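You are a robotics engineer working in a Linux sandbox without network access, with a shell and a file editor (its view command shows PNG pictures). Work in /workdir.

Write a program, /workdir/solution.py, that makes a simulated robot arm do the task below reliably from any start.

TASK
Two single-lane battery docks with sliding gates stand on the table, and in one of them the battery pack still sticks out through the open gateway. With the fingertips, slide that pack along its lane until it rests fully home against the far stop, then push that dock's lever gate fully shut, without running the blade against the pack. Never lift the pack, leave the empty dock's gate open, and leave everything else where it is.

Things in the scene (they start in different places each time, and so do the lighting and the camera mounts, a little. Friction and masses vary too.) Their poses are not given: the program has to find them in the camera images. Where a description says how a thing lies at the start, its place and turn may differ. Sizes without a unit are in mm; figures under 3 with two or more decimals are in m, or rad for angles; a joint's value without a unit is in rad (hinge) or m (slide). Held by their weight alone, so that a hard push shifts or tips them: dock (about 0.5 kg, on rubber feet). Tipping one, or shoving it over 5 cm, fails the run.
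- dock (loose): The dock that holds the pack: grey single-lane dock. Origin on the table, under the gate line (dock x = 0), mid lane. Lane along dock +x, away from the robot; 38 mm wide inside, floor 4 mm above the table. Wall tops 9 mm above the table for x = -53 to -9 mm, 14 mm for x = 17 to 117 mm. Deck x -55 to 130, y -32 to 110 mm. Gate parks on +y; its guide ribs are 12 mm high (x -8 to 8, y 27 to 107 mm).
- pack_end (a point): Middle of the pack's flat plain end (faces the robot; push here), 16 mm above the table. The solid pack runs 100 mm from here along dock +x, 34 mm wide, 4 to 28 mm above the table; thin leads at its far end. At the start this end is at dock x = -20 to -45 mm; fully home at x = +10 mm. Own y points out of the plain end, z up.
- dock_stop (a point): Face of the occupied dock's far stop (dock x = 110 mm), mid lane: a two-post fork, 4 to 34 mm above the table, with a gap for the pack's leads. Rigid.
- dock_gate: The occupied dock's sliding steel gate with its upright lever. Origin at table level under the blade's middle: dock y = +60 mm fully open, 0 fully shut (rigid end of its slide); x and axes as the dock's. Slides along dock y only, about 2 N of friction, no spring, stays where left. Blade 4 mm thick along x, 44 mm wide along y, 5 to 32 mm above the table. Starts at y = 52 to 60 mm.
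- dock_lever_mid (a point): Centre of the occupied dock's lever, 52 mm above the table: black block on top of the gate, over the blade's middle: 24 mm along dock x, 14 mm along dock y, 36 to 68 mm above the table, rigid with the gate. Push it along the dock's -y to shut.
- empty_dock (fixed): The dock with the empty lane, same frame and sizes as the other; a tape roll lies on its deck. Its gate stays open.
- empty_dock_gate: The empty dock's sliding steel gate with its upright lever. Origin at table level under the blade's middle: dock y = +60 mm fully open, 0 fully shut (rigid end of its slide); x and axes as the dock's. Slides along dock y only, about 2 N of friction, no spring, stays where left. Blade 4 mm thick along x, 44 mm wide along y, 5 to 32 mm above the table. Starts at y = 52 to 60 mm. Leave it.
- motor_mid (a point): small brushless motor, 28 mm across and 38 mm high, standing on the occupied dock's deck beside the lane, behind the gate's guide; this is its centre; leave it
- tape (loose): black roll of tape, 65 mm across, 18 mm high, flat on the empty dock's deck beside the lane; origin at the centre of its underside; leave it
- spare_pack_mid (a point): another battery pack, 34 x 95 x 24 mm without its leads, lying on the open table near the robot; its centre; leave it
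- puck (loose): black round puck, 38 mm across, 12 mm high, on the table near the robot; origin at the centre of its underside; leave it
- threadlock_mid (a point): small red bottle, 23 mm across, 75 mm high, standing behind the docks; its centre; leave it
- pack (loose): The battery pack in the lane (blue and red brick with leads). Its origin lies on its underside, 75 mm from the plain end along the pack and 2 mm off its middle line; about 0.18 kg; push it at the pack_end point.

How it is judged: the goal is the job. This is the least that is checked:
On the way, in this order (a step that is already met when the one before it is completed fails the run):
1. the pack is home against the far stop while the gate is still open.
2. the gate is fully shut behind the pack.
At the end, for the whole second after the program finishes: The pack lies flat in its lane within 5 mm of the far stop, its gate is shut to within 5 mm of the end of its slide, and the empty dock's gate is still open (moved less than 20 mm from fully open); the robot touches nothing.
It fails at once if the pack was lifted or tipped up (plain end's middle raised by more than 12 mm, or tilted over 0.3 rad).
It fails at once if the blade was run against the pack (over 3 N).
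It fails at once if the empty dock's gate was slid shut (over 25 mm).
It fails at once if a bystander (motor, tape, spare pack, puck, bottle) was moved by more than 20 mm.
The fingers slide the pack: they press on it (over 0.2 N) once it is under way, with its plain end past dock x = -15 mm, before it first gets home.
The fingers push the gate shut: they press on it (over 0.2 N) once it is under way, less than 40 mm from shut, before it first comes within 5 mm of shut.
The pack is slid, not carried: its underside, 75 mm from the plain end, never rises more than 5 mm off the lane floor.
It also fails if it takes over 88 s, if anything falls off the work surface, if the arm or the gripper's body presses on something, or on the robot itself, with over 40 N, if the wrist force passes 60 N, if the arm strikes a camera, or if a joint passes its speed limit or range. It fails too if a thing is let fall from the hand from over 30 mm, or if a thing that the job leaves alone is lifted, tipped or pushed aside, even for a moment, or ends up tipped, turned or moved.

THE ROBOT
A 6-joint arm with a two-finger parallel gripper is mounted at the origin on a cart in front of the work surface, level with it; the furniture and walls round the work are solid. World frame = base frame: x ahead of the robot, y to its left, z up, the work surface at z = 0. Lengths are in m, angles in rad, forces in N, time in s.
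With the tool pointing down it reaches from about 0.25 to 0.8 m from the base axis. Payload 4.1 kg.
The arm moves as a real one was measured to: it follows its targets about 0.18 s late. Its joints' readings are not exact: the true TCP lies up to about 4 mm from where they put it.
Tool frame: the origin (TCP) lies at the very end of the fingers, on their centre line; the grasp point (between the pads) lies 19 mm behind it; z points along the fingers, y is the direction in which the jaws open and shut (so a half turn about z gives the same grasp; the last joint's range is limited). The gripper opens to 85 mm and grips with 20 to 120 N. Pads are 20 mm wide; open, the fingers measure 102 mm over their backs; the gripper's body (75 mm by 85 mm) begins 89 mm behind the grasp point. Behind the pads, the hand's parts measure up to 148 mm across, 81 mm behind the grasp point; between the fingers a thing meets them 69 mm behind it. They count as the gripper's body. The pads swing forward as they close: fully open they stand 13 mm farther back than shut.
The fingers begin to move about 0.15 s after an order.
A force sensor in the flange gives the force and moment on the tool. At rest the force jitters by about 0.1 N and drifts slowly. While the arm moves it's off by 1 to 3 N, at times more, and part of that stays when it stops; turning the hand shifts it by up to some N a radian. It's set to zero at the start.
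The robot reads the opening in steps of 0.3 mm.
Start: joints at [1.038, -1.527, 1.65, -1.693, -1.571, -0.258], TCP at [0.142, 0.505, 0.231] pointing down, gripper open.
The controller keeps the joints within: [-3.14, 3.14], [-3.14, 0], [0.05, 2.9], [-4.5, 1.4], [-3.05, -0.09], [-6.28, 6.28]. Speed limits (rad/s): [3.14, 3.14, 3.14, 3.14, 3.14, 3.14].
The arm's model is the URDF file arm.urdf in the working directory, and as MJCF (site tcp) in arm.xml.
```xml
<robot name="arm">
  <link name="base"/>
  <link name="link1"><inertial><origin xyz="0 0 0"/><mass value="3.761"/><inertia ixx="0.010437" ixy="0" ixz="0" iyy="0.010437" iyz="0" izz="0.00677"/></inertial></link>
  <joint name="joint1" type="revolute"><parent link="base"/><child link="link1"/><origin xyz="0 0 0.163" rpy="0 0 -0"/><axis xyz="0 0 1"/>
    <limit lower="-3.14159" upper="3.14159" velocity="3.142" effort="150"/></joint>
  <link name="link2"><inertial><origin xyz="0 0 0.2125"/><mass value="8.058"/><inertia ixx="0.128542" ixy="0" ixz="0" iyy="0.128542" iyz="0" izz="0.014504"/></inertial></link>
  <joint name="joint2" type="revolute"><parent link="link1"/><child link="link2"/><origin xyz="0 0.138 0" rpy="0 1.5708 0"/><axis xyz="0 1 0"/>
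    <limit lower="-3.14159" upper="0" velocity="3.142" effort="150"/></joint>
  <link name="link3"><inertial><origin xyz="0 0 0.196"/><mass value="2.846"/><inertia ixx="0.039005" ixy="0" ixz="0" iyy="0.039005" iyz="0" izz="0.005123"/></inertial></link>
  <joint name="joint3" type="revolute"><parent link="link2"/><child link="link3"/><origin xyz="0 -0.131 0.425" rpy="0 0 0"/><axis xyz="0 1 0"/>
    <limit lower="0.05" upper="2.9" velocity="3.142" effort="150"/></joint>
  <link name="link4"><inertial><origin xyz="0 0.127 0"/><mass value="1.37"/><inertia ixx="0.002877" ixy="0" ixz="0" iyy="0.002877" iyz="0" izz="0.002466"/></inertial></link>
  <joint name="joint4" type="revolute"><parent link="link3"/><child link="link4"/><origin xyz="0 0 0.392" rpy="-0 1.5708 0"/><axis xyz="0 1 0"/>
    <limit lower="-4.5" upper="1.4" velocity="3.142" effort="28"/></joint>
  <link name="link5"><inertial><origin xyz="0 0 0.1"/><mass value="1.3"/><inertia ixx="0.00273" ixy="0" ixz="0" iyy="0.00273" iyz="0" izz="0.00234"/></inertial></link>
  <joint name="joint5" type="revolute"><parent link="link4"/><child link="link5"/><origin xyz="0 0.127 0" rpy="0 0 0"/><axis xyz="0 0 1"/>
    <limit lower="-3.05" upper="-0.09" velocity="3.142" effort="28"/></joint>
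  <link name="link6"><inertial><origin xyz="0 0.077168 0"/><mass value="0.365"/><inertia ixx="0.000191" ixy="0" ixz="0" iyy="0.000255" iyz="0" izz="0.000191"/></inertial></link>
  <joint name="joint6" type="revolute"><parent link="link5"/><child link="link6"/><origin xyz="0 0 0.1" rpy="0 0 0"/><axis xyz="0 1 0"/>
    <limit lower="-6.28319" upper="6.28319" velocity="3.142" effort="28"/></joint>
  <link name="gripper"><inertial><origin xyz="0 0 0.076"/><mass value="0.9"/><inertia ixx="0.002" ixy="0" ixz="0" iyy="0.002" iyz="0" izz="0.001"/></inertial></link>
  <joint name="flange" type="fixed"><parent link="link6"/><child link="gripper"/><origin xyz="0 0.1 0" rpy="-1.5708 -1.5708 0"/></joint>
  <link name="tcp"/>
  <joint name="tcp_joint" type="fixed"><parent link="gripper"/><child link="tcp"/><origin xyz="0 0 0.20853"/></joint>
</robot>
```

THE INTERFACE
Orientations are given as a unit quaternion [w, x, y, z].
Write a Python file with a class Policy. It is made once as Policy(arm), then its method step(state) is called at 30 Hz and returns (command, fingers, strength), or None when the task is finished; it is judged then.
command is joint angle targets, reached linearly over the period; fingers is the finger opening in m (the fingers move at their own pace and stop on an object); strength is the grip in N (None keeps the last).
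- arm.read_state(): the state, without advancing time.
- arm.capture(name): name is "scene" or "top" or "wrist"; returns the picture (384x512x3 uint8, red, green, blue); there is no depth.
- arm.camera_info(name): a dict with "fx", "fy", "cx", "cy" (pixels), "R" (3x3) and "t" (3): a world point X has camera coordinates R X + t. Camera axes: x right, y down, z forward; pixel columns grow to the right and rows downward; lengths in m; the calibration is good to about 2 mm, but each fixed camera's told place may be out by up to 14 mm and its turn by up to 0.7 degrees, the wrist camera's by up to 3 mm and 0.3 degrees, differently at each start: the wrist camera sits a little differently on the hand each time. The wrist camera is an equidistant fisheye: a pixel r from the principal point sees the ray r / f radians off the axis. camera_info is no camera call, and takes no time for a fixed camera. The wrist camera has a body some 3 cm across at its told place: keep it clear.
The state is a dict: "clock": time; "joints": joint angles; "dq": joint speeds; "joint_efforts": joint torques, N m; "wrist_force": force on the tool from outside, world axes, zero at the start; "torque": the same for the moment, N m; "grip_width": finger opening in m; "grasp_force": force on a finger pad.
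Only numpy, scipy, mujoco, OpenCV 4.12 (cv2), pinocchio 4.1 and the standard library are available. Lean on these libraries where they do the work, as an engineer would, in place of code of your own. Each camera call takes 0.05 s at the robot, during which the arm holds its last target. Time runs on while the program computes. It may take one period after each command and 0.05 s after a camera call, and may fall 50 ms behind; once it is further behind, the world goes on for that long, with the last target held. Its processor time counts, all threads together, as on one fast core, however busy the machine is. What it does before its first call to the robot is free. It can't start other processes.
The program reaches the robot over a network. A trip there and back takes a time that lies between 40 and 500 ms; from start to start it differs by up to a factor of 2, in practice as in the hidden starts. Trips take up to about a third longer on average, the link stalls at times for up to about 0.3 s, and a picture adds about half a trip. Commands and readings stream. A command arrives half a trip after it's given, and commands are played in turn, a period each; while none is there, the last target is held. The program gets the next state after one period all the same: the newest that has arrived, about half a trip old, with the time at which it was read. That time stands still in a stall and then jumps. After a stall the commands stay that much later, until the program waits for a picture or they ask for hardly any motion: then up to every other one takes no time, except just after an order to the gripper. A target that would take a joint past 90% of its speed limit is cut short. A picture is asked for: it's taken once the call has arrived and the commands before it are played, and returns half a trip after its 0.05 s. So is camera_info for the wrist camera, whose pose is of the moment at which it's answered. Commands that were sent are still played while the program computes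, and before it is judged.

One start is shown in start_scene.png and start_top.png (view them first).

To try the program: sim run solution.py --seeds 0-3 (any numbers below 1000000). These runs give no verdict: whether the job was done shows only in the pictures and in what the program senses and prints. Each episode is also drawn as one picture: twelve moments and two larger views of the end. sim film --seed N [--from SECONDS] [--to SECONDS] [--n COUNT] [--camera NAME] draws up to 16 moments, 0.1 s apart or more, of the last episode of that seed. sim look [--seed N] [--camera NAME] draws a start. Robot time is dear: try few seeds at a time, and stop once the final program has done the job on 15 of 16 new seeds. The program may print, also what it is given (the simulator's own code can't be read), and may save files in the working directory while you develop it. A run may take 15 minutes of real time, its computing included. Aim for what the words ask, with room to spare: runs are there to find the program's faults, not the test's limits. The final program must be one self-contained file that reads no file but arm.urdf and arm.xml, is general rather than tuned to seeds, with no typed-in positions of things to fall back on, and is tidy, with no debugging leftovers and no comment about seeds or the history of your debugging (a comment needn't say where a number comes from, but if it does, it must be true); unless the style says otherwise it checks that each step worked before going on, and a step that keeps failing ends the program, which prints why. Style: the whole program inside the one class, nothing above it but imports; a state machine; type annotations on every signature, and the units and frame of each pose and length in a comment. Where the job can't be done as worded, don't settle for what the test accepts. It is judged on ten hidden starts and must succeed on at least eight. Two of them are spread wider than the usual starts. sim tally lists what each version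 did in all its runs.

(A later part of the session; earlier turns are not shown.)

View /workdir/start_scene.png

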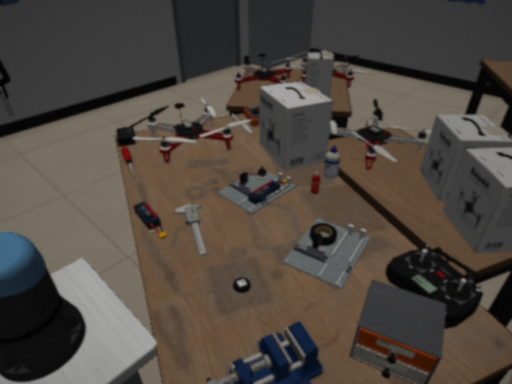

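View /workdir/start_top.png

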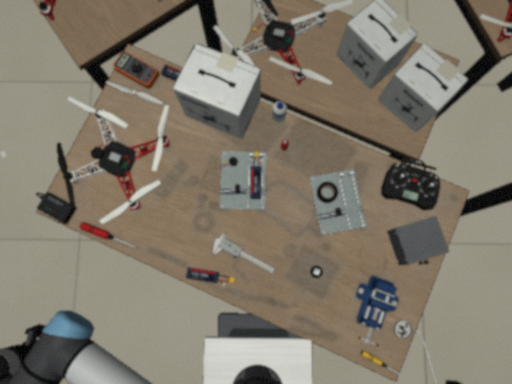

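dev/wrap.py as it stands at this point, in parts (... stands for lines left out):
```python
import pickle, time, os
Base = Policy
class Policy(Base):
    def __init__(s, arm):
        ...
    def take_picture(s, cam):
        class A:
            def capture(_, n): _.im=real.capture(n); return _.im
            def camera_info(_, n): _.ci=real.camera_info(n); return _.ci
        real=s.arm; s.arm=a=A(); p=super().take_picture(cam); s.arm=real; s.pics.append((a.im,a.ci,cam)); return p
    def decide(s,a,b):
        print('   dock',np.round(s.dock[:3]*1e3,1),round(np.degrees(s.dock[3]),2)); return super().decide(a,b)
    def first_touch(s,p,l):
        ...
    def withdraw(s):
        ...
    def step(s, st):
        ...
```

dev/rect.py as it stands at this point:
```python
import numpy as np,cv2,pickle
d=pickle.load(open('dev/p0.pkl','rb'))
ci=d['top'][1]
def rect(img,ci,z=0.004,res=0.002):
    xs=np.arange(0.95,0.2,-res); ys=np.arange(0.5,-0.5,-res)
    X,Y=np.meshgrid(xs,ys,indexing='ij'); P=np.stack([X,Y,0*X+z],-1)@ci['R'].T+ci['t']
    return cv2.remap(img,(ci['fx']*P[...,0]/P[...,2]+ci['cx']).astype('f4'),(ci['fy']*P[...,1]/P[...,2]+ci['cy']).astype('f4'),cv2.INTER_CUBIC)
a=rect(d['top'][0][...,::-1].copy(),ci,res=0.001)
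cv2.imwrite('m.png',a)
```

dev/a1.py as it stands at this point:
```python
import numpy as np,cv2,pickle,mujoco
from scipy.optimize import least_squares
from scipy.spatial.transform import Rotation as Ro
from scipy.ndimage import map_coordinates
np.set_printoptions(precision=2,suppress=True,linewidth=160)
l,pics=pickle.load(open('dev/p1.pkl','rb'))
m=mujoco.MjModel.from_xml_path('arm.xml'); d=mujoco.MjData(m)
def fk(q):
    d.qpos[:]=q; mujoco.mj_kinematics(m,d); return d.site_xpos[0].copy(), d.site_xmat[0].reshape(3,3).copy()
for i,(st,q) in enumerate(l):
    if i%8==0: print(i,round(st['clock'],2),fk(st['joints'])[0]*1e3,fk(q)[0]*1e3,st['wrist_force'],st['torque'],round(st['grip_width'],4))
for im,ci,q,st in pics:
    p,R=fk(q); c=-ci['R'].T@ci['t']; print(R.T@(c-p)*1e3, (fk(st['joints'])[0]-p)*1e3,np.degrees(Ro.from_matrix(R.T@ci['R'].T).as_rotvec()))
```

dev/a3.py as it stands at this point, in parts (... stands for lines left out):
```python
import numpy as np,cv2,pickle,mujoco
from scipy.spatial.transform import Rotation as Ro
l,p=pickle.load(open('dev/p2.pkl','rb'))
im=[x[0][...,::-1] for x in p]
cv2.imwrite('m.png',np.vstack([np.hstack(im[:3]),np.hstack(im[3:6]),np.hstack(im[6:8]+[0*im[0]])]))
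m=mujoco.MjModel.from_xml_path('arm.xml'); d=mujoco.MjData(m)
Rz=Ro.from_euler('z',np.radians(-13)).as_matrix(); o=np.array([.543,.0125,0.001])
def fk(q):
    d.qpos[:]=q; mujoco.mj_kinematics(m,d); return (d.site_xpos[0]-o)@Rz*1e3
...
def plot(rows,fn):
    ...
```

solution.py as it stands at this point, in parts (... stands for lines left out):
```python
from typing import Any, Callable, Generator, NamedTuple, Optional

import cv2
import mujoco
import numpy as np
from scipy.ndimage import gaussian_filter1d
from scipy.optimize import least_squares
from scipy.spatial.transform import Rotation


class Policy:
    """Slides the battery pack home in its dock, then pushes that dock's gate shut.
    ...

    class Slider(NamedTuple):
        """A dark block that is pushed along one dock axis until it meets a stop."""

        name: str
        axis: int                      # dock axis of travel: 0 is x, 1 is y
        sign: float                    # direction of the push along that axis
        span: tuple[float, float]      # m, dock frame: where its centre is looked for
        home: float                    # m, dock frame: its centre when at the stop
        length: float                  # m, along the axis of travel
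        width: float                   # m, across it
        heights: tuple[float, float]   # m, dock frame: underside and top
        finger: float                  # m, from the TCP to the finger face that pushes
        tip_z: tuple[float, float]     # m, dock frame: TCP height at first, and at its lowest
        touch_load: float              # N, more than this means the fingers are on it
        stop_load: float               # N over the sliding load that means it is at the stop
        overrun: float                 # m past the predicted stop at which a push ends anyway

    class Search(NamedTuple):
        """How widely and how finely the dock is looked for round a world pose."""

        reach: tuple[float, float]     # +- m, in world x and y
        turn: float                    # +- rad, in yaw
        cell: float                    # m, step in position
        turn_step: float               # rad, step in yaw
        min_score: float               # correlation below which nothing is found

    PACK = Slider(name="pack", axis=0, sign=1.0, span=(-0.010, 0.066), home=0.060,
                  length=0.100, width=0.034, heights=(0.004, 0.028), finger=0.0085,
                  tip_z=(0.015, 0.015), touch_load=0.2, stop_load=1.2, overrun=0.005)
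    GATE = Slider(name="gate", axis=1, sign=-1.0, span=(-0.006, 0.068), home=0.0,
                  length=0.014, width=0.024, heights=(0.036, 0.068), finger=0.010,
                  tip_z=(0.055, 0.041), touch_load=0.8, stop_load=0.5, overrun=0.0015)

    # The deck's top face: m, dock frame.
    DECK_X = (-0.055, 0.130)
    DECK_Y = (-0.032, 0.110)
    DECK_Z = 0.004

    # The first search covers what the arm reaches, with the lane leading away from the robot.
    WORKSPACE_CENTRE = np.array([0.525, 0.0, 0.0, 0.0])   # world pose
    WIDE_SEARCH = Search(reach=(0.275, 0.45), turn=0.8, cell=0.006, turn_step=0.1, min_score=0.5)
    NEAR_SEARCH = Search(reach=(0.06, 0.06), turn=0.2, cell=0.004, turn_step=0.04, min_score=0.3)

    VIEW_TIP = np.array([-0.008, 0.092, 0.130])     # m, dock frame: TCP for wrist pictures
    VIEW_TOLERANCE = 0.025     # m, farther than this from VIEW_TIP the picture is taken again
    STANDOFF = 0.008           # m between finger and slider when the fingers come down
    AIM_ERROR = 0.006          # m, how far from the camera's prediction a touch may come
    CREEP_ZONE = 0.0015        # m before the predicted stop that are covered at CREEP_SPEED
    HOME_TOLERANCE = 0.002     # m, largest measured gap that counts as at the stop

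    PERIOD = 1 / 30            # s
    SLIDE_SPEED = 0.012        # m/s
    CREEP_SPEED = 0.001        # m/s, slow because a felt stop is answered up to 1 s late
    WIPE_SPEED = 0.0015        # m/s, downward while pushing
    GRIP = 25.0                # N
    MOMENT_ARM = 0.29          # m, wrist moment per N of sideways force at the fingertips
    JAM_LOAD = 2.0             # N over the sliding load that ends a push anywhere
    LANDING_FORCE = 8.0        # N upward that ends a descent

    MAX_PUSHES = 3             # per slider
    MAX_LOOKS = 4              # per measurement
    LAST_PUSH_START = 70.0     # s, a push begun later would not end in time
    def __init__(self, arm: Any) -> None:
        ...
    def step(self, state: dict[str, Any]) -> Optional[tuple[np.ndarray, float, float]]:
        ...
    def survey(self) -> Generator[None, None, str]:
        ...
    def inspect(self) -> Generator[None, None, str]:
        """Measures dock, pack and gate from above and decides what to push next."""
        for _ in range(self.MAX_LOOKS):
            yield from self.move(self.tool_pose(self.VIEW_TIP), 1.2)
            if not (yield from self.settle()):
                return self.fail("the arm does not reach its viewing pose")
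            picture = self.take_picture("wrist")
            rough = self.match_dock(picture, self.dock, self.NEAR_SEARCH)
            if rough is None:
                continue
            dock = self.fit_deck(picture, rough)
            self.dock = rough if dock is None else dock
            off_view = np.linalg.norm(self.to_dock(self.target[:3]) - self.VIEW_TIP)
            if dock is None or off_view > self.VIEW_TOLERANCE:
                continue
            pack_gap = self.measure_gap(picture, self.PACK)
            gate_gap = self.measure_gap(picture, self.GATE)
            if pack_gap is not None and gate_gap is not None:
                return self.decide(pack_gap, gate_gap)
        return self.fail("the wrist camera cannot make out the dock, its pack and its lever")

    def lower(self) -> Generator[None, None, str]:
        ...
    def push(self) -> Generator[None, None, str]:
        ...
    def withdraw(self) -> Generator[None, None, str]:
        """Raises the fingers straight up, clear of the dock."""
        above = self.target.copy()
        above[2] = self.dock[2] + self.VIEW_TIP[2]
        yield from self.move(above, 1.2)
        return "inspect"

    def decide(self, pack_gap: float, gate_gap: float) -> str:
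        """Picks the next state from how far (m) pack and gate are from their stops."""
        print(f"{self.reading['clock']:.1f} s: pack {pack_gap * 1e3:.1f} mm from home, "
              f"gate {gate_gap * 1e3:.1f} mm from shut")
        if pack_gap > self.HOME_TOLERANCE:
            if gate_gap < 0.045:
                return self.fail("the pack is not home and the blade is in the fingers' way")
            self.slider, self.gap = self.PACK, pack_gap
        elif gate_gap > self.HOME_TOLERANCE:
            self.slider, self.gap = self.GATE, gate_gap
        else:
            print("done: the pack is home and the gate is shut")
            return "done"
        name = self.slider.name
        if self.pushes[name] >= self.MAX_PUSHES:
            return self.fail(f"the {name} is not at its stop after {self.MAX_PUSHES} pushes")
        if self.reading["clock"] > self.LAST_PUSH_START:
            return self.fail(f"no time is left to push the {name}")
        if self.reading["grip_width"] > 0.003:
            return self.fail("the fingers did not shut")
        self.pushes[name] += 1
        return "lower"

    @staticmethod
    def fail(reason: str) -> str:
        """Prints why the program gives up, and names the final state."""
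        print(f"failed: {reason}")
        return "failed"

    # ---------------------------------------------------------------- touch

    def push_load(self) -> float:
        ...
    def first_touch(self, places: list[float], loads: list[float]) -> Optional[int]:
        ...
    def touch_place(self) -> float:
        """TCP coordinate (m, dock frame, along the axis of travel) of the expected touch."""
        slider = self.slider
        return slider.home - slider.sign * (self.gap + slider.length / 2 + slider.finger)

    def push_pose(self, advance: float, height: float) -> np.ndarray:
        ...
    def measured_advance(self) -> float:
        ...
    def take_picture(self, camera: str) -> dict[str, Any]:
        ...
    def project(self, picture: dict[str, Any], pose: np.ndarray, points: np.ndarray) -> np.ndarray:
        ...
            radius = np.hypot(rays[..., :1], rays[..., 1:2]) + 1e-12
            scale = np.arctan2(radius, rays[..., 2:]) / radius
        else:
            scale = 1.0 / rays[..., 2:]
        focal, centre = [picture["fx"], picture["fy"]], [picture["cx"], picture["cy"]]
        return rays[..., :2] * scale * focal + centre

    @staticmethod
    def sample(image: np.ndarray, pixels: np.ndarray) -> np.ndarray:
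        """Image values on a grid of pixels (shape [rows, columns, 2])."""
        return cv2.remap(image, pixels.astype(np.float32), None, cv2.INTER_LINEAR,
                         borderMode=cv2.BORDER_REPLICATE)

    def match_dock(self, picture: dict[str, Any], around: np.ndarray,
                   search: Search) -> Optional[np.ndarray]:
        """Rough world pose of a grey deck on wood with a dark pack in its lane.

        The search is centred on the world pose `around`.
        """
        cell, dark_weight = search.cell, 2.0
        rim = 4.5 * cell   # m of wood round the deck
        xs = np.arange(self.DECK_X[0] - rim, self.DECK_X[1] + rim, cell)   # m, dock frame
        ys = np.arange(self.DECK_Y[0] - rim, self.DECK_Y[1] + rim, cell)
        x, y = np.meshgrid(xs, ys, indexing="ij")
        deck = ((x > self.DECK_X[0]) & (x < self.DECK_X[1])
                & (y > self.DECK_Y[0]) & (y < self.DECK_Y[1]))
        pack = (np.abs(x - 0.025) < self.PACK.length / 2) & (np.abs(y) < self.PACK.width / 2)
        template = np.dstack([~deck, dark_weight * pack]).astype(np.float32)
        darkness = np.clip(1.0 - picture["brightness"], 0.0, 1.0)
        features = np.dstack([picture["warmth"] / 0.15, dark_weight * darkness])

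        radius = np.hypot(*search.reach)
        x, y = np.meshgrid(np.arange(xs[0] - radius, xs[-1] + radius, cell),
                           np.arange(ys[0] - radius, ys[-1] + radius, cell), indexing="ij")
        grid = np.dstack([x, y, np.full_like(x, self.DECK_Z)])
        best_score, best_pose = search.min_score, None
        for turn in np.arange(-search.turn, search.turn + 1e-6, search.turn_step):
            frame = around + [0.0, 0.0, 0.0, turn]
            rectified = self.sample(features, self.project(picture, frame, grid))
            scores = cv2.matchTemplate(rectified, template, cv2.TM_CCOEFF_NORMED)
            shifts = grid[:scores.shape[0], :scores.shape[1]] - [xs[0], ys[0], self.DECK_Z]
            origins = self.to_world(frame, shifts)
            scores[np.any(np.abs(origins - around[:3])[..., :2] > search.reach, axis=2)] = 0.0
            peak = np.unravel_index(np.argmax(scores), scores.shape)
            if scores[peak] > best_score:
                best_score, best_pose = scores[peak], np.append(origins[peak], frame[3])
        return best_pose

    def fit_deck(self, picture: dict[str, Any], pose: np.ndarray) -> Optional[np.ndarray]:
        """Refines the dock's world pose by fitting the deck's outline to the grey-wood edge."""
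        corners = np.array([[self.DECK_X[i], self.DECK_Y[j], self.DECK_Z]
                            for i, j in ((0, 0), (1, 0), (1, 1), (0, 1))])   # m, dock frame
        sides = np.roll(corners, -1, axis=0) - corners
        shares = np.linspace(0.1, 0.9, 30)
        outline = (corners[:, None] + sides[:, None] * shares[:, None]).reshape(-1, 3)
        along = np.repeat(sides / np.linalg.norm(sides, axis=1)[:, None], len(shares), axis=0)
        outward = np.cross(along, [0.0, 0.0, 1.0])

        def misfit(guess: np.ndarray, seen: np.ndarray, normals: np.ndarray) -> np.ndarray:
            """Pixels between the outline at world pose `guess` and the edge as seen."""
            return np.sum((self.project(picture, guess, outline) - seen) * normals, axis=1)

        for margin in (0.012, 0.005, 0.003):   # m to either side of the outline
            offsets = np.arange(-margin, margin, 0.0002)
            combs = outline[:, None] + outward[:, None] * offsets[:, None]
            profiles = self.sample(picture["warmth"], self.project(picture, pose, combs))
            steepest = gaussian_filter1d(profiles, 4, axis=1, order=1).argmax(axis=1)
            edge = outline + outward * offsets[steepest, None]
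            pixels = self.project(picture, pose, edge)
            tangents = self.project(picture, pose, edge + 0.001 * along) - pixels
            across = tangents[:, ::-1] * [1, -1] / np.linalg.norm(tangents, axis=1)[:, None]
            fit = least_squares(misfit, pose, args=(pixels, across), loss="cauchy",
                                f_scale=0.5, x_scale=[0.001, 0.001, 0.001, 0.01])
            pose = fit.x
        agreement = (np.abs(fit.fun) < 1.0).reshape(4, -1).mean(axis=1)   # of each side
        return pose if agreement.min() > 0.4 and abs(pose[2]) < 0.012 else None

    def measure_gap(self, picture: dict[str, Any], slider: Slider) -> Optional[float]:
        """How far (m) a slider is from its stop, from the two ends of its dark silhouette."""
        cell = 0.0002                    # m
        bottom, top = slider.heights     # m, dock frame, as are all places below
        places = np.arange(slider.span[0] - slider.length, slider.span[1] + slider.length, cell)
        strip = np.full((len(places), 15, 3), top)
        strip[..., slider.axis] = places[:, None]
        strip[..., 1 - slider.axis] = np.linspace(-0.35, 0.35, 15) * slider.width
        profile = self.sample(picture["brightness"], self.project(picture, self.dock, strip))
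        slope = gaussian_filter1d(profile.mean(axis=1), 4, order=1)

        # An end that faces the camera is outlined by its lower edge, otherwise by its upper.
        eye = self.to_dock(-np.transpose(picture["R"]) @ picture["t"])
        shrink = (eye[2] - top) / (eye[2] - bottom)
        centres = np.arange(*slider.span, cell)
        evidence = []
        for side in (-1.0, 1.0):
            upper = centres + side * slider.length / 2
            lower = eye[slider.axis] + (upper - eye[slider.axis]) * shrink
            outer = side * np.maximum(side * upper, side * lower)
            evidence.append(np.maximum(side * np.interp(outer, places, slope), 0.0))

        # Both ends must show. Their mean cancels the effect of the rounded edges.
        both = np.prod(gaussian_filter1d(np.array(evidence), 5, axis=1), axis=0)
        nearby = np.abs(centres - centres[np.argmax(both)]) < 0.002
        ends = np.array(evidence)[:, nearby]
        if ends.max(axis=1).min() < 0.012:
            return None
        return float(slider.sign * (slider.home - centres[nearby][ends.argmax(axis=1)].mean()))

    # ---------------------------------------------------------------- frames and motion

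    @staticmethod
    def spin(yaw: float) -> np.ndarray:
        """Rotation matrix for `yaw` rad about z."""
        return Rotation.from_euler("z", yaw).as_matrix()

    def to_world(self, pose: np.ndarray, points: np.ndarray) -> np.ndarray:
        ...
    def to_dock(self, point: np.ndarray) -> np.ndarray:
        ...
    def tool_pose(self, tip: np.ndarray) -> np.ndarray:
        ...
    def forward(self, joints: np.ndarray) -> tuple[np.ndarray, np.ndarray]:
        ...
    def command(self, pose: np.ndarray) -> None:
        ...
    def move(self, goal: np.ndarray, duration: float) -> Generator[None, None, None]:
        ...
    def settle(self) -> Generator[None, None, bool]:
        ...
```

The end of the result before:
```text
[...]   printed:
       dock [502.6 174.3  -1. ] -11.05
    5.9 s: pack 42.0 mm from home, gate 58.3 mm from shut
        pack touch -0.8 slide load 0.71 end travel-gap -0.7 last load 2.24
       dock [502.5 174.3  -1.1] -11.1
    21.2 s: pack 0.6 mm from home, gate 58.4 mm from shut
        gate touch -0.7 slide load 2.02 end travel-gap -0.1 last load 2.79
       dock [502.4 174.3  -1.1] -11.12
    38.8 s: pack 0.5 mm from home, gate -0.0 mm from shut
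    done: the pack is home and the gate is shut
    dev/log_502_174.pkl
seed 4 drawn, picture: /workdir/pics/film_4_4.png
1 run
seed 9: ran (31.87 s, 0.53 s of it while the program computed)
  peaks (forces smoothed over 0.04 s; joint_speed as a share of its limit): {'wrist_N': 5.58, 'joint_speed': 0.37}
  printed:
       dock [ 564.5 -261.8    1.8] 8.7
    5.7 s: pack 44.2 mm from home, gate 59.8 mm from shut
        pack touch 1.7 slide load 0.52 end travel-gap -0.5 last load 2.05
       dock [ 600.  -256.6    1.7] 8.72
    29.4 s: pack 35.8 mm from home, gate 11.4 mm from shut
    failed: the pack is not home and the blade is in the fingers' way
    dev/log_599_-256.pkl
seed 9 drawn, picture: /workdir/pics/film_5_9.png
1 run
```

```bash
cd /workdir; python -c "
import cv2,numpy as np,pickle
im=[]
for f in ['599_-256','502_174']:
  l,p=pickle.load(open(f'dev/log_{f}.pkl','rb')); im+=[x[0][...,::-1] for x in p[1:]]; print(len(p))
while len(im)%3: im.append(0*im[0])
cv2.imwrite('m.png',np.vstack([np.hstack(im[i:i+3]) for i in range(0,len(im),3)]))"
cat > dev/pl.py <<'E'
import sys,pickle,numpy as np,cv2
rows=[]
for f in sys.argv[1:]:
    l,p=pickle.load(open(f,'rb')); row=[]
    for n in ['pack','gate']:
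        L=[x for x in l if x[1]=='push' and x[2]==n]
        a=np.full((220,750,3),255,'u1')
        if L:
            ld=np.array([x[3] for x in L]); ld-=np.median(ld[:10]); fz=np.array([x[0]['wrist_force'][2] for x in L]); fz-=np.median(fz[:10]); ad=np.array([x[4] for x in L])
            for v in range(0,9): cv2.line(a,(0,200-v*22),(750,200-v*22),(220,220,220))
            for y,c in [(fz,(0,170,0)),(ad*100,(0,0,0)),(ld,(220,0,0))]:
                cv2.polylines(a,[np.c_[np.arange(len(y))*2,200-y*22].astype('i4')],False,c,1)
        cv2.putText(a,f+' '+n,(5,12),0,.4,(0,0,255)); row.append(a)
    rows.append(np.hstack(row))
cv2.imwrite('m2.png',np.vstack(rows))
E
python dev/pl.py dev/log_*.pkl
```

View /workdir/m.png

View /workdir/m2.png

```text
6
4
```

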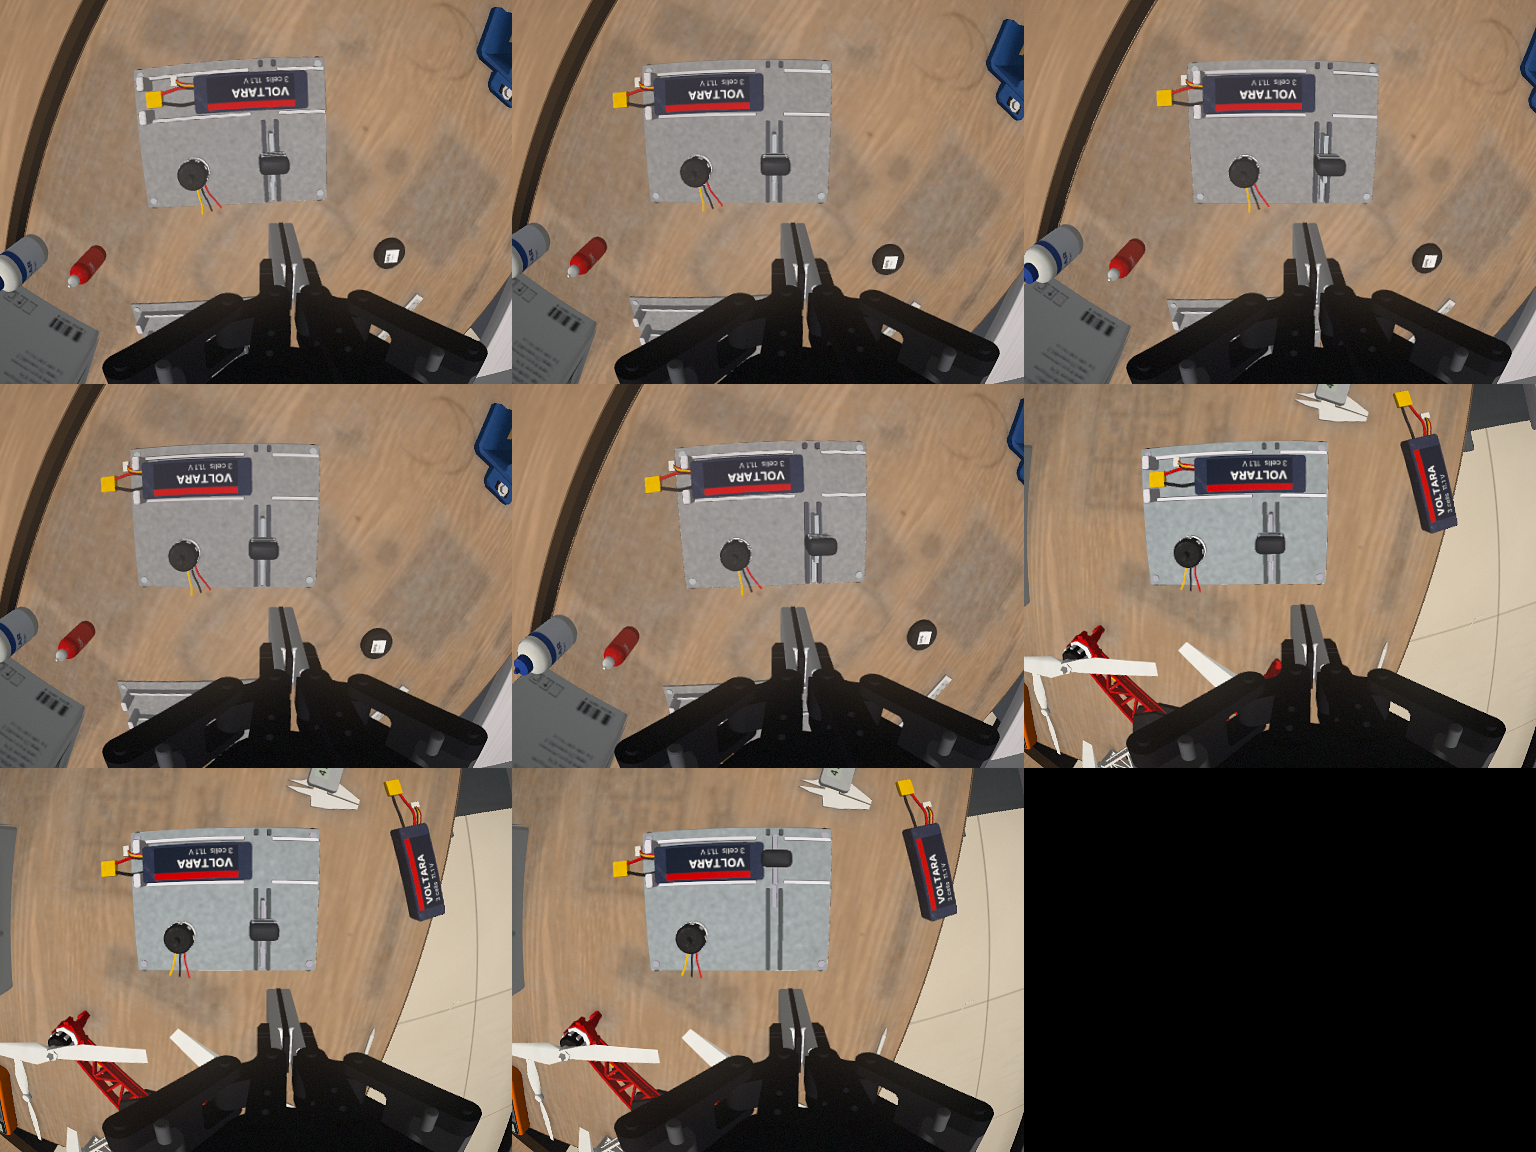

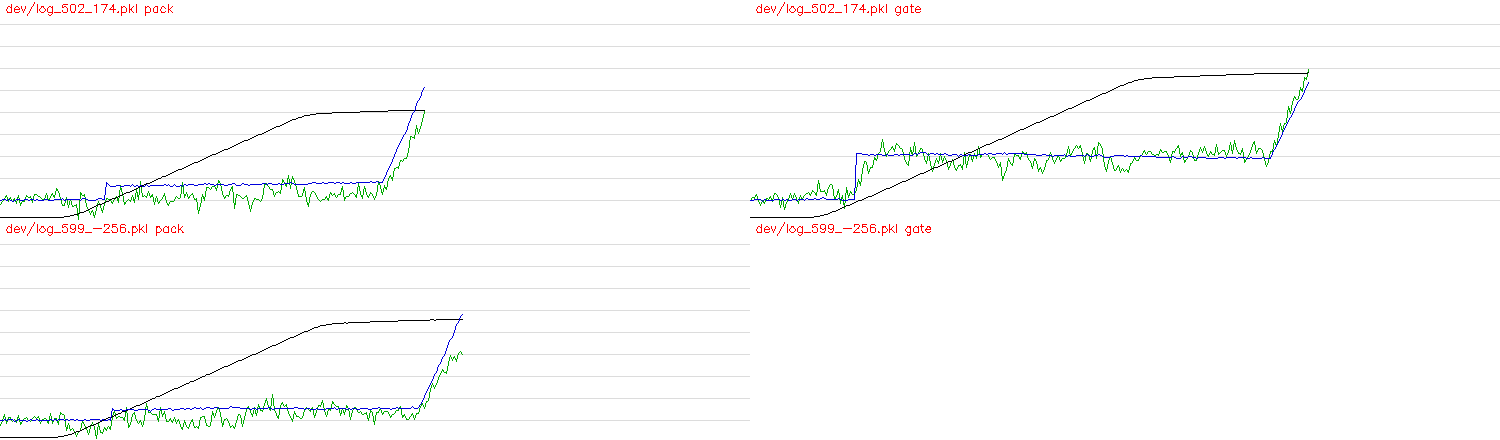

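```bash
cd /workdir; python - <<'E'
s=open('solution.py').read()
s=s.replace('''        min_score: float  ''','''        pack_weight: float             # how much a pack in the lane counts against the deck
        min_score: float  ''',1)
a=s.index("    # The first search covers"); b=s.index("    VIEW_TIP =")
s=s[:a]+'''    # The wide search covers what the arm reaches, with the lane leading away from the robot,
    # and tells the docks apart by the pack. The near one goes by the deck, as the pack moves.
    WORKSPACE_CENTRE = np.array([0.525, 0.0, 0.0, 0.0])   # world pose
    WIDE_SEARCH = Search(reach=(0.275, 0.45), turn=0.8, cell=0.006, turn_step=0.1,
                         pack_weight=2.0, min_score=0.5)
    NEAR_SEARCH = Search(reach=(0.06, 0.06), turn=0.2, cell=0.004, turn_step=0.04,
                         pack_weight=0.0, min_score=0.3)

'''+s[b:]
s=s.replace("cell, dark_weight = search.cell, 2.0","cell = search.cell   # m").replace("dark_weight","search.pack_weight")
s=s.replace('''Rough world pose of a grey deck on wood with a dark pack in its lane.

        The search is centred on the world pose `around`.
        """''','''Rough world pose of a dock, a grey deck on wood, near the world pose `around`."""''')
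s=s.replace('''            steepest = gaussian_filter1d(profiles, 4, axis=1, order=1).argmax(axis=1)
            edge = outline + outward * offsets[steepest, None]
''','''            slopes = gaussian_filter1d(profiles, 4, axis=1, order=1)
            edge = outline + outward * offsets[slopes.argmax(axis=1), None]
''')
s=s.replace('''        agreement = (np.abs(fit.fun) < 1.0).reshape(4, -1).mean(axis=1)   # of each side
        return pose if agreement.min() > 0.4 and abs(pose[2]) < 0.012 else None
''','''
        # Most of every side must lie on a real edge, and the dock must stand on the table.
        strength = slopes.max(axis=1)
        on_edge = (np.abs(fit.fun) < 1.0) & (strength > 0.35 * np.median(strength))
        found = on_edge.reshape(4, -1).mean(axis=1).min() > 0.5 and abs(pose[2]) < 0.012
        return pose if found else None
''')
open('solution.py','w').write(s)
E
cat > dev/t3.py <<'E'
import sys,pickle,time,cv2,glob,numpy as np
src=open('solution.py').read()
src=src.replace("        return pose if found","        print('  sides',on_edge.reshape(4,-1).mean(1),round(float(np.median(strength)),4),end=' ')\n        return pose if found").replace("        if ends.max(axis=1)","        print('ev',ends.max(1),(centres[nearby][ends.argmax(1)]*1e3).round(1),'2nd',round(both[np.abs(centres-centres[both.argmax()])>.004].max()/both.max(),2),end=' ')\n        if ends.max(axis=1)").replace("        return best_pose","        print('score',round(float(best_score),2),end=' ')\n        return best_pose")
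exec(src)
np.set_printoptions(precision=3,suppress=True,linewidth=200)
class A:
    def capture(s,n): return s.im
    def camera_info(s,n): return s.ci
a=A(); P=Policy(a); rng=np.random.default_rng(0)
for f in sys.argv[1:]:
  print(f)
  for a.im,a.ci,cam in pickle.load(open(f,'rb'))[1]:
    pic=P.take_picture(cam)
    if cam=='top': g=P.match_dock(pic,P.WORKSPACE_CENTRE,P.WIDE_SEARCH); print(g); continue
    r=P.match_dock(pic,g,P.NEAR_SEARCH); d=P.fit_deck(pic,r)
    if d is None: print('NONE'); continue
    P.dock=d; x=P.measure_gap(pic,P.PACK),P.measure_gap(pic,P.GATE); print('\n       =>',d*1e3,np.array(x,float)*1e3)
  print('bad init:',P.fit_deck(pic,d+[.035,0.005,0,0]),P.fit_deck(pic,d+[0,.025,0,0]))
E
python dev/t3.py dev/log_*.pkl
```

```text
dev/log_502_174.pkl
score 0.78 [ 0.489  0.179  0.    -0.2  ]
score 0.85   sides [1.    1.    0.933 1.   ] 0.0124 ev [0.063 0.046] [18.2 17.8] 2nd 0.09 ev [0.025 0.06 ] [59.2 57.4] 2nd 0.62 
       => [ 502.61   174.284   -1.032 -192.781] [42.  58.3]
score 0.87   sides [1.    0.9   0.933 1.   ] 0.0122 ev [0.063 0.038] [59.6 59.2] 2nd 0.01 ev [0.024 0.061] [59.8 57.4] 2nd 0.11 
       => [ 502.476  174.246   -1.119 -193.52 ] [ 0.6 58.6]
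score 0.87   sides [1.    0.9   0.933 1.   ] 0.0122 ev [0.028 0.038] [59.8 59.2] 2nd 0.03 ev [0.077 0.08 ] [ 0.2 -0.2] 2nd 0.01 
       => [ 502.46   174.284   -1.157 -193.979] [ 0.5 -0. ]
  sides [0.733 0.5   0.467 0.233] 0.0004   sides [0.2 0.9 0.  0.9] 0.0042 bad init: None None
dev/log_599_-256.pkl
score 0.72 [ 0.57 -0.26  0.    0.1 ]
score 0.75   sides [1.    1.    0.967 1.   ] 0.0081 ev [0.052 0.038] [15.8 15.8] 2nd 0.24 ev [0.014 0.053] [60.2 59.4] 2nd 0.82 
       => [ 564.548 -261.767    1.788  151.915] [44.2 59.8]
score 0.83   sides [1.    0.933 0.967 1.   ] 0.008 ev [0.055 0.03 ] [59.8 59.8] 2nd 0.03 ev [0.025 0.051] [60.8 59.2] 2nd 0.04 
       => [ 564.595 -261.695    1.743  151.731] [ 0.2 60. ]
score 0.84   sides [1.    0.867 0.967 1.   ] 0.0078 ev [0.057 0.03 ] [59.8 60. ] 2nd 0.02 ev [0.021 0.061] [60.4 59.2] 2nd 0.14 
       => [ 564.726 -261.924    1.786  151.636] [ 0.1 59.8]
score 0.82   sides [1.    0.933 0.967 1.   ] 0.0082 ev [0.052 0.03 ] [59.8 59.8] 2nd 0.03 ev [0.027 0.055] [60.4 59.2] 2nd 0.03 
       => [ 564.515 -261.704    1.726  151.363] [ 0.2 59.8]
score 0.82   sides [1.    0.833 0.967 1.   ] 0.008 ev [0.056 0.03 ] [59.8 60. ] 2nd 0.03 ev [0.019 0.063] [60.6 59.2] 2nd 0.13 
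       => [ 564.701 -261.88     1.725  151.241] [ 0.1 59.9]
  sides [0.9   0.467 0.833 0.133] 0.0009   sides [0.7 1.  0.  1. ] 0.0068 bad init: None None
```

```bash
cd /workdir; cat > dev/t4.py <<'E'
import sys,pickle,cv2,numpy as np
exec(open('solution.py').read())
class A:
    def capture(s,n): return s.im
    def camera_info(s,n): return s.ci
a=A(); P=Policy(a); out=[]
for f in sys.argv[1:]:
  for a.im,a.ci,cam in pickle.load(open(f,'rb'))[1][:4]:
    pic=P.take_picture(cam)
    if cam=='top': g=P.match_dock(pic,P.WORKSPACE_CENTRE,P.WIDE_SEARCH); continue
    d=P.fit_deck(pic,P.match_dock(pic,g,P.NEAR_SEARCH))
    Y,X=np.meshgrid(np.arange(-.02,.09,.000125),np.arange(-.015,.015,.000125),indexing='ij')
    b=P.sample(a.im,P.project(pic,d,np.dstack([X,Y,0*X+.068])))[...,::-1].copy()
    pr=b[:,53:187,1].mean(1); cv2.polylines(b,[np.c_[pr,np.arange(len(pr))].astype('i4')],False,(0,255,0)); out.append(b)
cv2.imwrite('m.png',np.hstack(out))
E
python dev/t4.py dev/log_*.pkl
```

View /workdir/m.png

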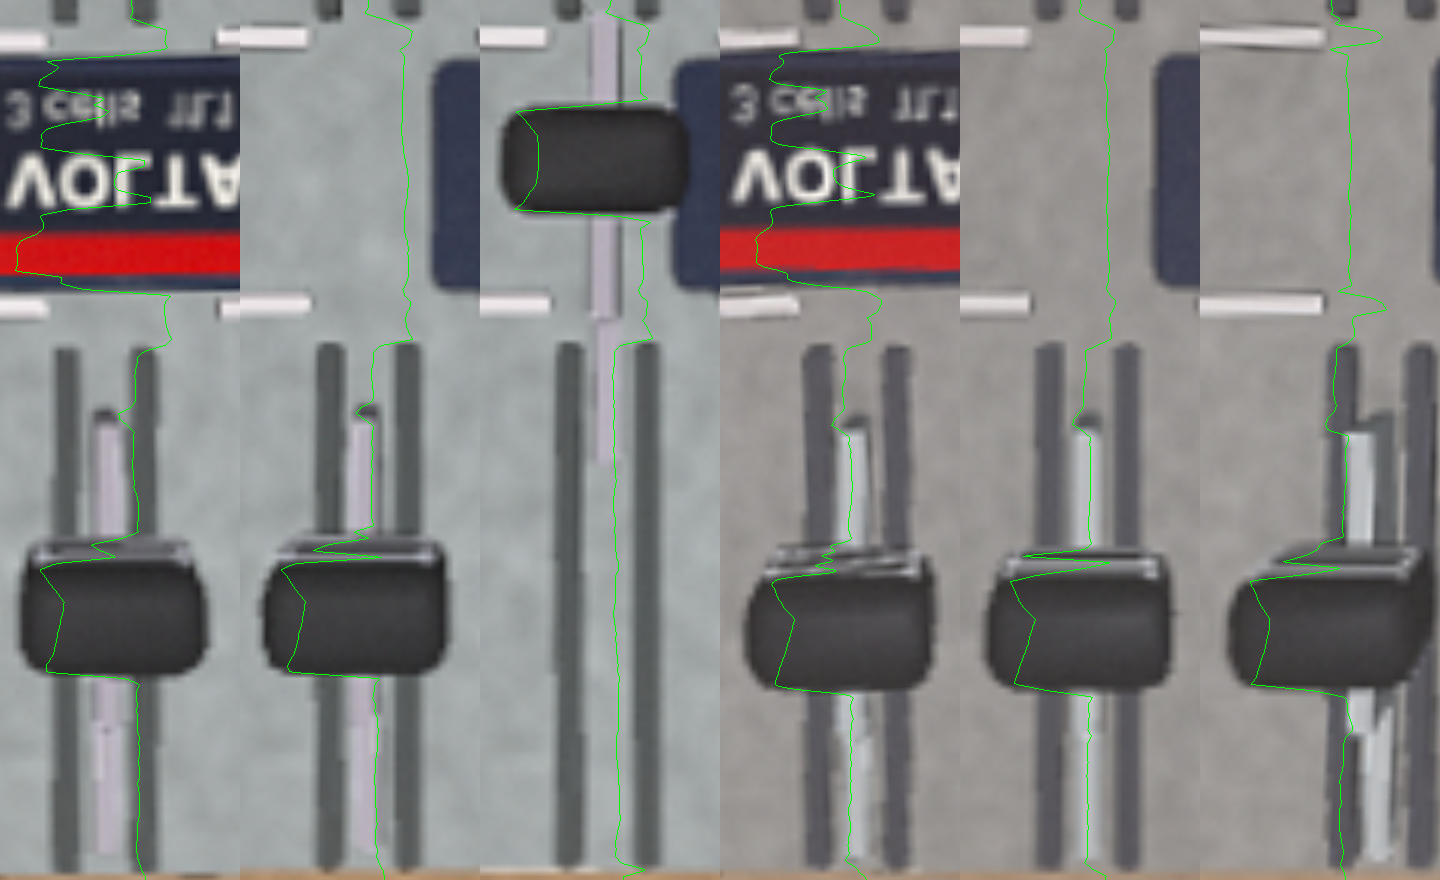

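```bash
cd /workdir; python - <<'E'
s=open('solution.py').read()
a=s.index("    def measure_gap("); b=s.index("    # ---------------------------------------------------------------- frames")
s=s[:a]+'''    def measure_gap(self, picture: dict[str, Any], slider: Slider) -> Optional[float]:
        """How far (m) a slider is from its stop, from the top edge of the face to be pushed."""
        cell = 0.0002   # m
        ahead = np.arange(-slider.max_gap - slider.length, slider.length + 0.015, cell)
        strip = np.full((len(ahead), 15, 3), slider.top)   # m, dock frame
        strip[..., slider.axis] = slider.home + slider.sign * ahead[:, None]
        strip[..., 1 - slider.axis] = np.linspace(-0.35, 0.35, 15) * slider.width
        pixels = self.project(picture, self.dock, strip)
        profile = self.sample(picture["brightness"], pixels).mean(axis=1)
        slope = gaussian_filter1d(profile, 4, order=1)

        # In the direction of the push it turns dark, stays dark for one length, then turns
        # bright. The far edge may be a few mm out, as the camera can see that end's face.
        cells = round(slider.length / cell)
        starts = np.flatnonzero((ahead > -slider.max_gap) & (ahead < 0.006))
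        near_edge = np.maximum(-slope[starts], 0.0)
        far_edge = np.maximum(maximum_filter1d(slope, round(0.008 / cell))[starts + cells], 0.0)
        inside = uniform_filter1d(profile, cells)[starts + cells // 2]
        darkness = np.maximum(np.percentile(profile, 80) - inside, 0.0)
        best = np.argmax(near_edge * far_edge * darkness)
        if min(near_edge[best], far_edge[best]) < 0.01 or darkness[best] < 0.15:
            return None
        return float(-ahead[starts[best]])

'''+s[b:]
s=s.replace("import gaussian_filter1d","import gaussian_filter1d, maximum_filter1d, uniform_filter1d")
a=s.index("        span: tuple"); b=s.index("        finger: float")
s=s[:a]+'''        home: float                    # m, dock frame: its pushed face when it is at the stop
        max_gap: float                 # m before that at which it is still looked for
        length: float                  # m, along the axis of travel
        width: float                   # m, across it
        top: float                     # m, dock frame: height of its top face
'''+s[b:]
a=s.index("    PACK = Slider"); b=s.index("    # The deck's top face")
s=s[:a]+'''    PACK = Slider(name="pack", axis=0, sign=1.0, home=0.010, max_gap=0.075,
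                  length=0.100, width=0.034, top=0.028, finger=0.0085,
                  tip_z=(0.015, 0.015), touch_load=0.2, stop_load=1.0, overrun=0.005)
    GATE = Slider(name="gate", axis=1, sign=-1.0, home=0.007, max_gap=0.066,
                  length=0.014, width=0.024, top=0.068, finger=0.010,
                  tip_z=(0.055, 0.041), touch_load=0.8, stop_load=0.5, overrun=0.0025)

'''+s[b:]
s=s.replace("(self.gap + slider.length / 2 + slider.finger)","(self.gap + slider.finger)")
s=s.replace('''            pack_gap = self.measure_gap(picture, self.PACK)
            gate_gap = self.measure_gap(picture, self.GATE)
            if pack_gap is not None and gate_gap is not None:
                return self.decide(pack_gap, gate_gap)
''','''            for slider in (self.PACK, self.GATE):
                gap = self.measure_gap(picture, slider)
                if gap is None:
                    break
                print(f"{self.reading['clock']:.1f} s: the {slider.name} is "
                      f"{gap * 1e3:.1f} mm from its stop")
                if gap > self.HOME_TOLERANCE:
                    return self.begin_push(slider, gap)
            else:
                print("done: the pack is home and the gate is shut")
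                return "done"
''')
a=s.index("    def decide("); b=s.index("    @staticmethod\n    def fail")
s=s[:a]+'''    def begin_push(self, slider: Slider, gap: float) -> str:
        """Names the next state for a slider that is `gap` m short of its stop."""
        if slider is self.PACK and self.pushes[self.GATE.name] > 0:
            return self.fail("the pack has left its stop, and the gate is in the fingers' way")
        if self.pushes[slider.name] >= self.MAX_PUSHES:
            return self.fail(f"the {slider.name} is short of its stop after every push")
        if self.reading["clock"] > self.LAST_PUSH_START:
            return self.fail(f"no time is left to push the {slider.name}")
        if self.reading["grip_width"] > 0.003:
            return self.fail("the fingers did not shut")
        self.slider, self.gap = slider, gap
        self.pushes[slider.name] += 1
        return "lower"

'''+s[b:]
open('solution.py','w').write(s)
t=open('dev/t3.py').read()
a=t.index('.replace("        if ends.max'); b=t.index('.replace("        return best_pose"')
t=t[:a]+'''.replace("        if min(near_edge","        sc=near_edge*far_edge*darkness; print('ev',np.array([near_edge[best],far_edge[best],darkness[best]]),'2nd',round(float(sc[abs(starts-starts[best])>15].max()/sc.max()),2),end=' ')\\n        if min(near_edge")'''+t[b:]
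open('dev/t3.py','w').write(t)
w=open('dev/wrap.py').read()
w=w.replace('''    def decide(s,a,b):
        print('   dock',np.round(s.dock[:3]*1e3,1),round(np.degrees(s.dock[3]),2)); return super().decide(a,b)
''','''    def fit_deck(s,a,b):
        d=super().fit_deck(a,b); print('   dock',None if d is None else (np.round(d[:3]*1e3,1).tolist(),round(float(np.degrees(d[3])),2))); return d
''')
open('dev/wrap.py','w').write(w)
import pickle
d=pickle.load(open('dev/p0.pkl','rb')); p1=pickle.load(open('dev/p1.pkl','rb'))[1]; p2=pickle.load(open('dev/p2.pkl','rb'))[1]
pickle.dump(([],[(*d['top'],'top')]+[(x[0],x[1],'wrist') for x in [p1[0],p1[1],p2[3],p2[7]]]),open('dev/old0.pkl','wb'))
E
python dev/t3.py dev/log_*.pkl dev/old0.pkl
```

```text
dev/log_502_174.pkl
score 0.78 [ 0.489  0.179  0.    -0.2  ]
score 0.85   sides [1.    1.    0.933 1.   ] 0.0124 ev [0.063 0.046 0.588] 2nd 0.22 ev [0.071 0.068 0.572] 2nd 0.59 
       => [ 502.61   174.284   -1.032 -192.781] [41.8  9.4]
score 0.87   sides [1.    0.9   0.933 1.   ] 0.0122 ev [0.063 0.038 0.717] 2nd 0.01 ev [0.061 0.047 0.777] 2nd 0.02 
       => [ 502.476  174.246   -1.119 -193.52 ] [ 0.8 57.4]
score 0.87   sides [1.    0.9   0.933 1.   ] 0.0122 ev [0.028 0.038 0.602] 2nd 0.15 ev [0.08  0.077 0.738] 2nd 0.01 
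       => [ 502.46   174.284   -1.157 -193.979] [ 0.6 -0.2]
  sides [0.733 0.5   0.467 0.233] 0.0004   sides [0.2 0.9 0.  0.9] 0.0042 bad init: None None
dev/log_599_-256.pkl
score 0.72 [ 0.57 -0.26  0.    0.1 ]
score 0.75   sides [1.    1.    0.967 1.   ] 0.0081 ev [0.052 0.038 0.55 ] 2nd 0.33 ev [0.06  0.066 0.47 ] 2nd 0.61 
       => [ 564.548 -261.767    1.788  151.915] [44.2  8.8]
score 0.83   sides [1.    0.933 0.967 1.   ] 0.008 ev [0.056 0.03  0.58 ] 2nd 0.03 ev [0.051 0.053 0.655] 2nd 0.01 
       => [ 564.595 -261.695    1.743  151.731] [ 0.4 59.2]
score 0.84   sides [1.    0.867 0.967 1.   ] 0.0078 ev [0.057 0.03  0.574] 2nd 0.02 ev [0.061 0.05  0.671] 2nd 0.05 
       => [ 564.726 -261.924    1.786  151.636] [ 0.2 59.2]
score 0.82   sides [1.    0.933 0.967 1.   ] 0.0082 ev [0.052 0.03  0.58 ] 2nd 0.03 ev [0.055 0.031 0.651] 2nd 0.02 
       => [ 564.515 -261.704    1.726  151.363] [ 0.4 59.2]
score 0.82   sides [1.    0.833 0.967 1.   ] 0.008 ev [0.056 0.03  0.573] 2nd 0.02 ev [0.063 0.041 0.666] 2nd 0.04 
       => [ 564.701 -261.88     1.725  151.241] [ 0.2 59.2]
  sides [0.9   0.467 0.833 0.133] 0.0009   sides [0.7 1.  0.  1. ] 0.0068 bad init: None None
dev/old0.pkl
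score 0.78 [ 0.552  0.007  0.    -0.2  ]
score 0.8   sides [1.    0.867 1.    1.   ] 0.0114 ev [0.075 0.053 0.664] 2nd 0.23 ev [0.08  0.052 0.892] 2nd 0.65 
       => [ 543.968   12.059    1.313 -227.338] [31.8 54.2]
score 0.79   sides [1.    0.867 1.    1.   ] 0.0119 ev [0.08  0.052 0.653] 2nd 0.24 ev [0.097 0.048 0.938] 2nd 0.53 
       => [ 543.027   12.5      1.326 -227.297] [32. 54.]
score 0.82   sides [1.    0.933 1.    1.   ] 0.012 ev [0.079 0.047 0.814] 2nd 0.01 ev [0.092 0.052 1.013] 2nd 0.03 
       => [ 546.421   11.466    1.543 -215.772] [ 0.6 54. ]
score 0.82   sides [1.    0.933 1.    1.   ] 0.012 ev [0.032 0.047 0.638] 2nd 0.29 ev [0.094 0.092 0.9  ] 2nd 0.01 
       => [ 546.146   10.297    1.562 -212.17 ] [ 0.6 -0. ]
  sides [0.733 0.4   0.433 0.433] 0.0004   sides [0.2   0.867 0.033 0.9  ] 0.0034 bad init: None None
```

```bash
cd /workdir; sed -i 's/WIPE_SPEED = 0.0015 /WIPE_SPEED = 0.0012 /' solution.py; mkdir -p dev/old; mv dev/log_* dev/old; cat solution.py dev/wrap.py > dev/run.py; sim run dev/run.py --seeds 9,11,20,28; python dev/pl.py dev/log_*.pkl
```

View /workdir/m2.png

```text
seed 9: ran (40.48 s, 0.42 s of it while the program computed)
  peaks (forces smoothed over 0.04 s; joint_speed as a share of its limit): {'wrist_N': 9.22, 'joint_speed': 0.37}
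  printed:
       dock ([564.5, -261.8, 1.8], 8.7)
    5.7 s: the pack is 44.2 mm from its stop
        pack touch 1.3 slide load 0.54 end travel-gap -0.1 last load 1.88
       dock ([564.6, -261.7, 1.7], 8.7)
    21.4 s: the pack is 0.4 mm from its stop
    21.4 s: the gate is 59.2 mm from its stop
        gate touch -2.0 slide load 2.01 end travel-gap -0.2 last load 2.98
       dock ([564.6, -261.7, 1.7], 8.69)
    38.0 s: the pack is -0.0 mm from its stop
    38.0 s: the gate is 0.4 mm from its stop
    done: the pack is home and the gate is shut
    dev/log_564_-261.pkl
seed 11: ran (40.86 s, 0.47 s of it while the program computed)
  peaks (forces smoothed over 0.04 s; joint_speed as a share of its limit): {'wrist_N': 6.4, 'joint_speed': 0.43}
  printed:
       dock ([492.5, 171.2, -0.1], -12.81)
    5.7 s: the pack is 39.8 mm from its stop
        pack touch 1.3 slide load 0.35 end travel-gap -0.6 last load 1.59
       dock ([492.4, 171.1, -0.2], -12.77)
    20.5 s: the pack is 0.4 mm from its stop
    20.5 s: the gate is 58.2 mm from its stop
        gate touch 1.2 slide load 2.02 end travel-gap 0.9 last load 2.83
       dock ([492.3, 170.8, -0.2], -12.75)
    38.4 s: the pack is 0.2 mm from its stop
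    38.4 s: the gate is -0.0 mm from its stop
    done: the pack is home and the gate is shut
    dev/log_492_170.pkl
seed 20: ran (42.64 s, 0.38 s of it while the program computed)
  peaks (forces smoothed over 0.04 s; joint_speed as a share of its limit): {'wrist_N': 8.16, 'joint_speed': 0.4}
  printed:
       dock ([521.5, -255.6, 1.9], 1.42)
    5.9 s: the pack is 44.0 mm from its stop
        pack touch -0.1 slide load 0.36 end travel-gap -0.2 last load 1.7
       dock ([521.9, -255.6, 1.9], 1.48)
    21.9 s: the pack is 0.6 mm from its stop
    21.9 s: the gate is 58.8 mm from its stop
        gate touch -1.7 slide load 2.05 end travel-gap 0.6 last load 2.79
       dock ([522.0, -255.9, 1.9], 1.51)
    39.8 s: the pack is 0.4 mm from its stop
    39.8 s: the gate is 0.2 mm from its stop
    done: the pack is home and the gate is shut
    dev/log_521_-255.pkl
seed 28: ran (41.35 s, 0.41 s of it while the program computed)
  peaks (forces smoothed over 0.04 s; joint_speed as a share of its limit): {'wrist_N': 7.22, 'joint_speed': 0.42}
  printed:
       dock ([546.1, 196.0, 0.5], -12.7)
    5.8 s: the pack is 35.6 mm from its stop
        pack touch -1.9 slide load 0.43 end travel-gap -0.2 last load 1.72
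       dock ([545.9, 195.9, 0.3], -12.69)
    21.1 s: the pack is 0.6 mm from its stop
    21.1 s: the gate is 51.8 mm from its stop
        gate touch -3.1 slide load 1.97 end travel-gap 0.4 last load 2.64
       dock ([545.9, 195.7, 0.3], -12.6)
    38.4 s: the pack is 0.4 mm from its stop
    38.4 s: the gate is 0.2 mm from its stop
    done: the pack is home and the gate is shut
    dev/log_545_195.pkl
seed 9 drawn, picture: /workdir/pics/film_9_9.png
seed 11 drawn, picture: /workdir/pics/film_9_11.png
seed 20 drawn, picture: /workdir/pics/film_9_20.png
seed 28 drawn, picture: /workdir/pics/film_9_28.png
4 run
```

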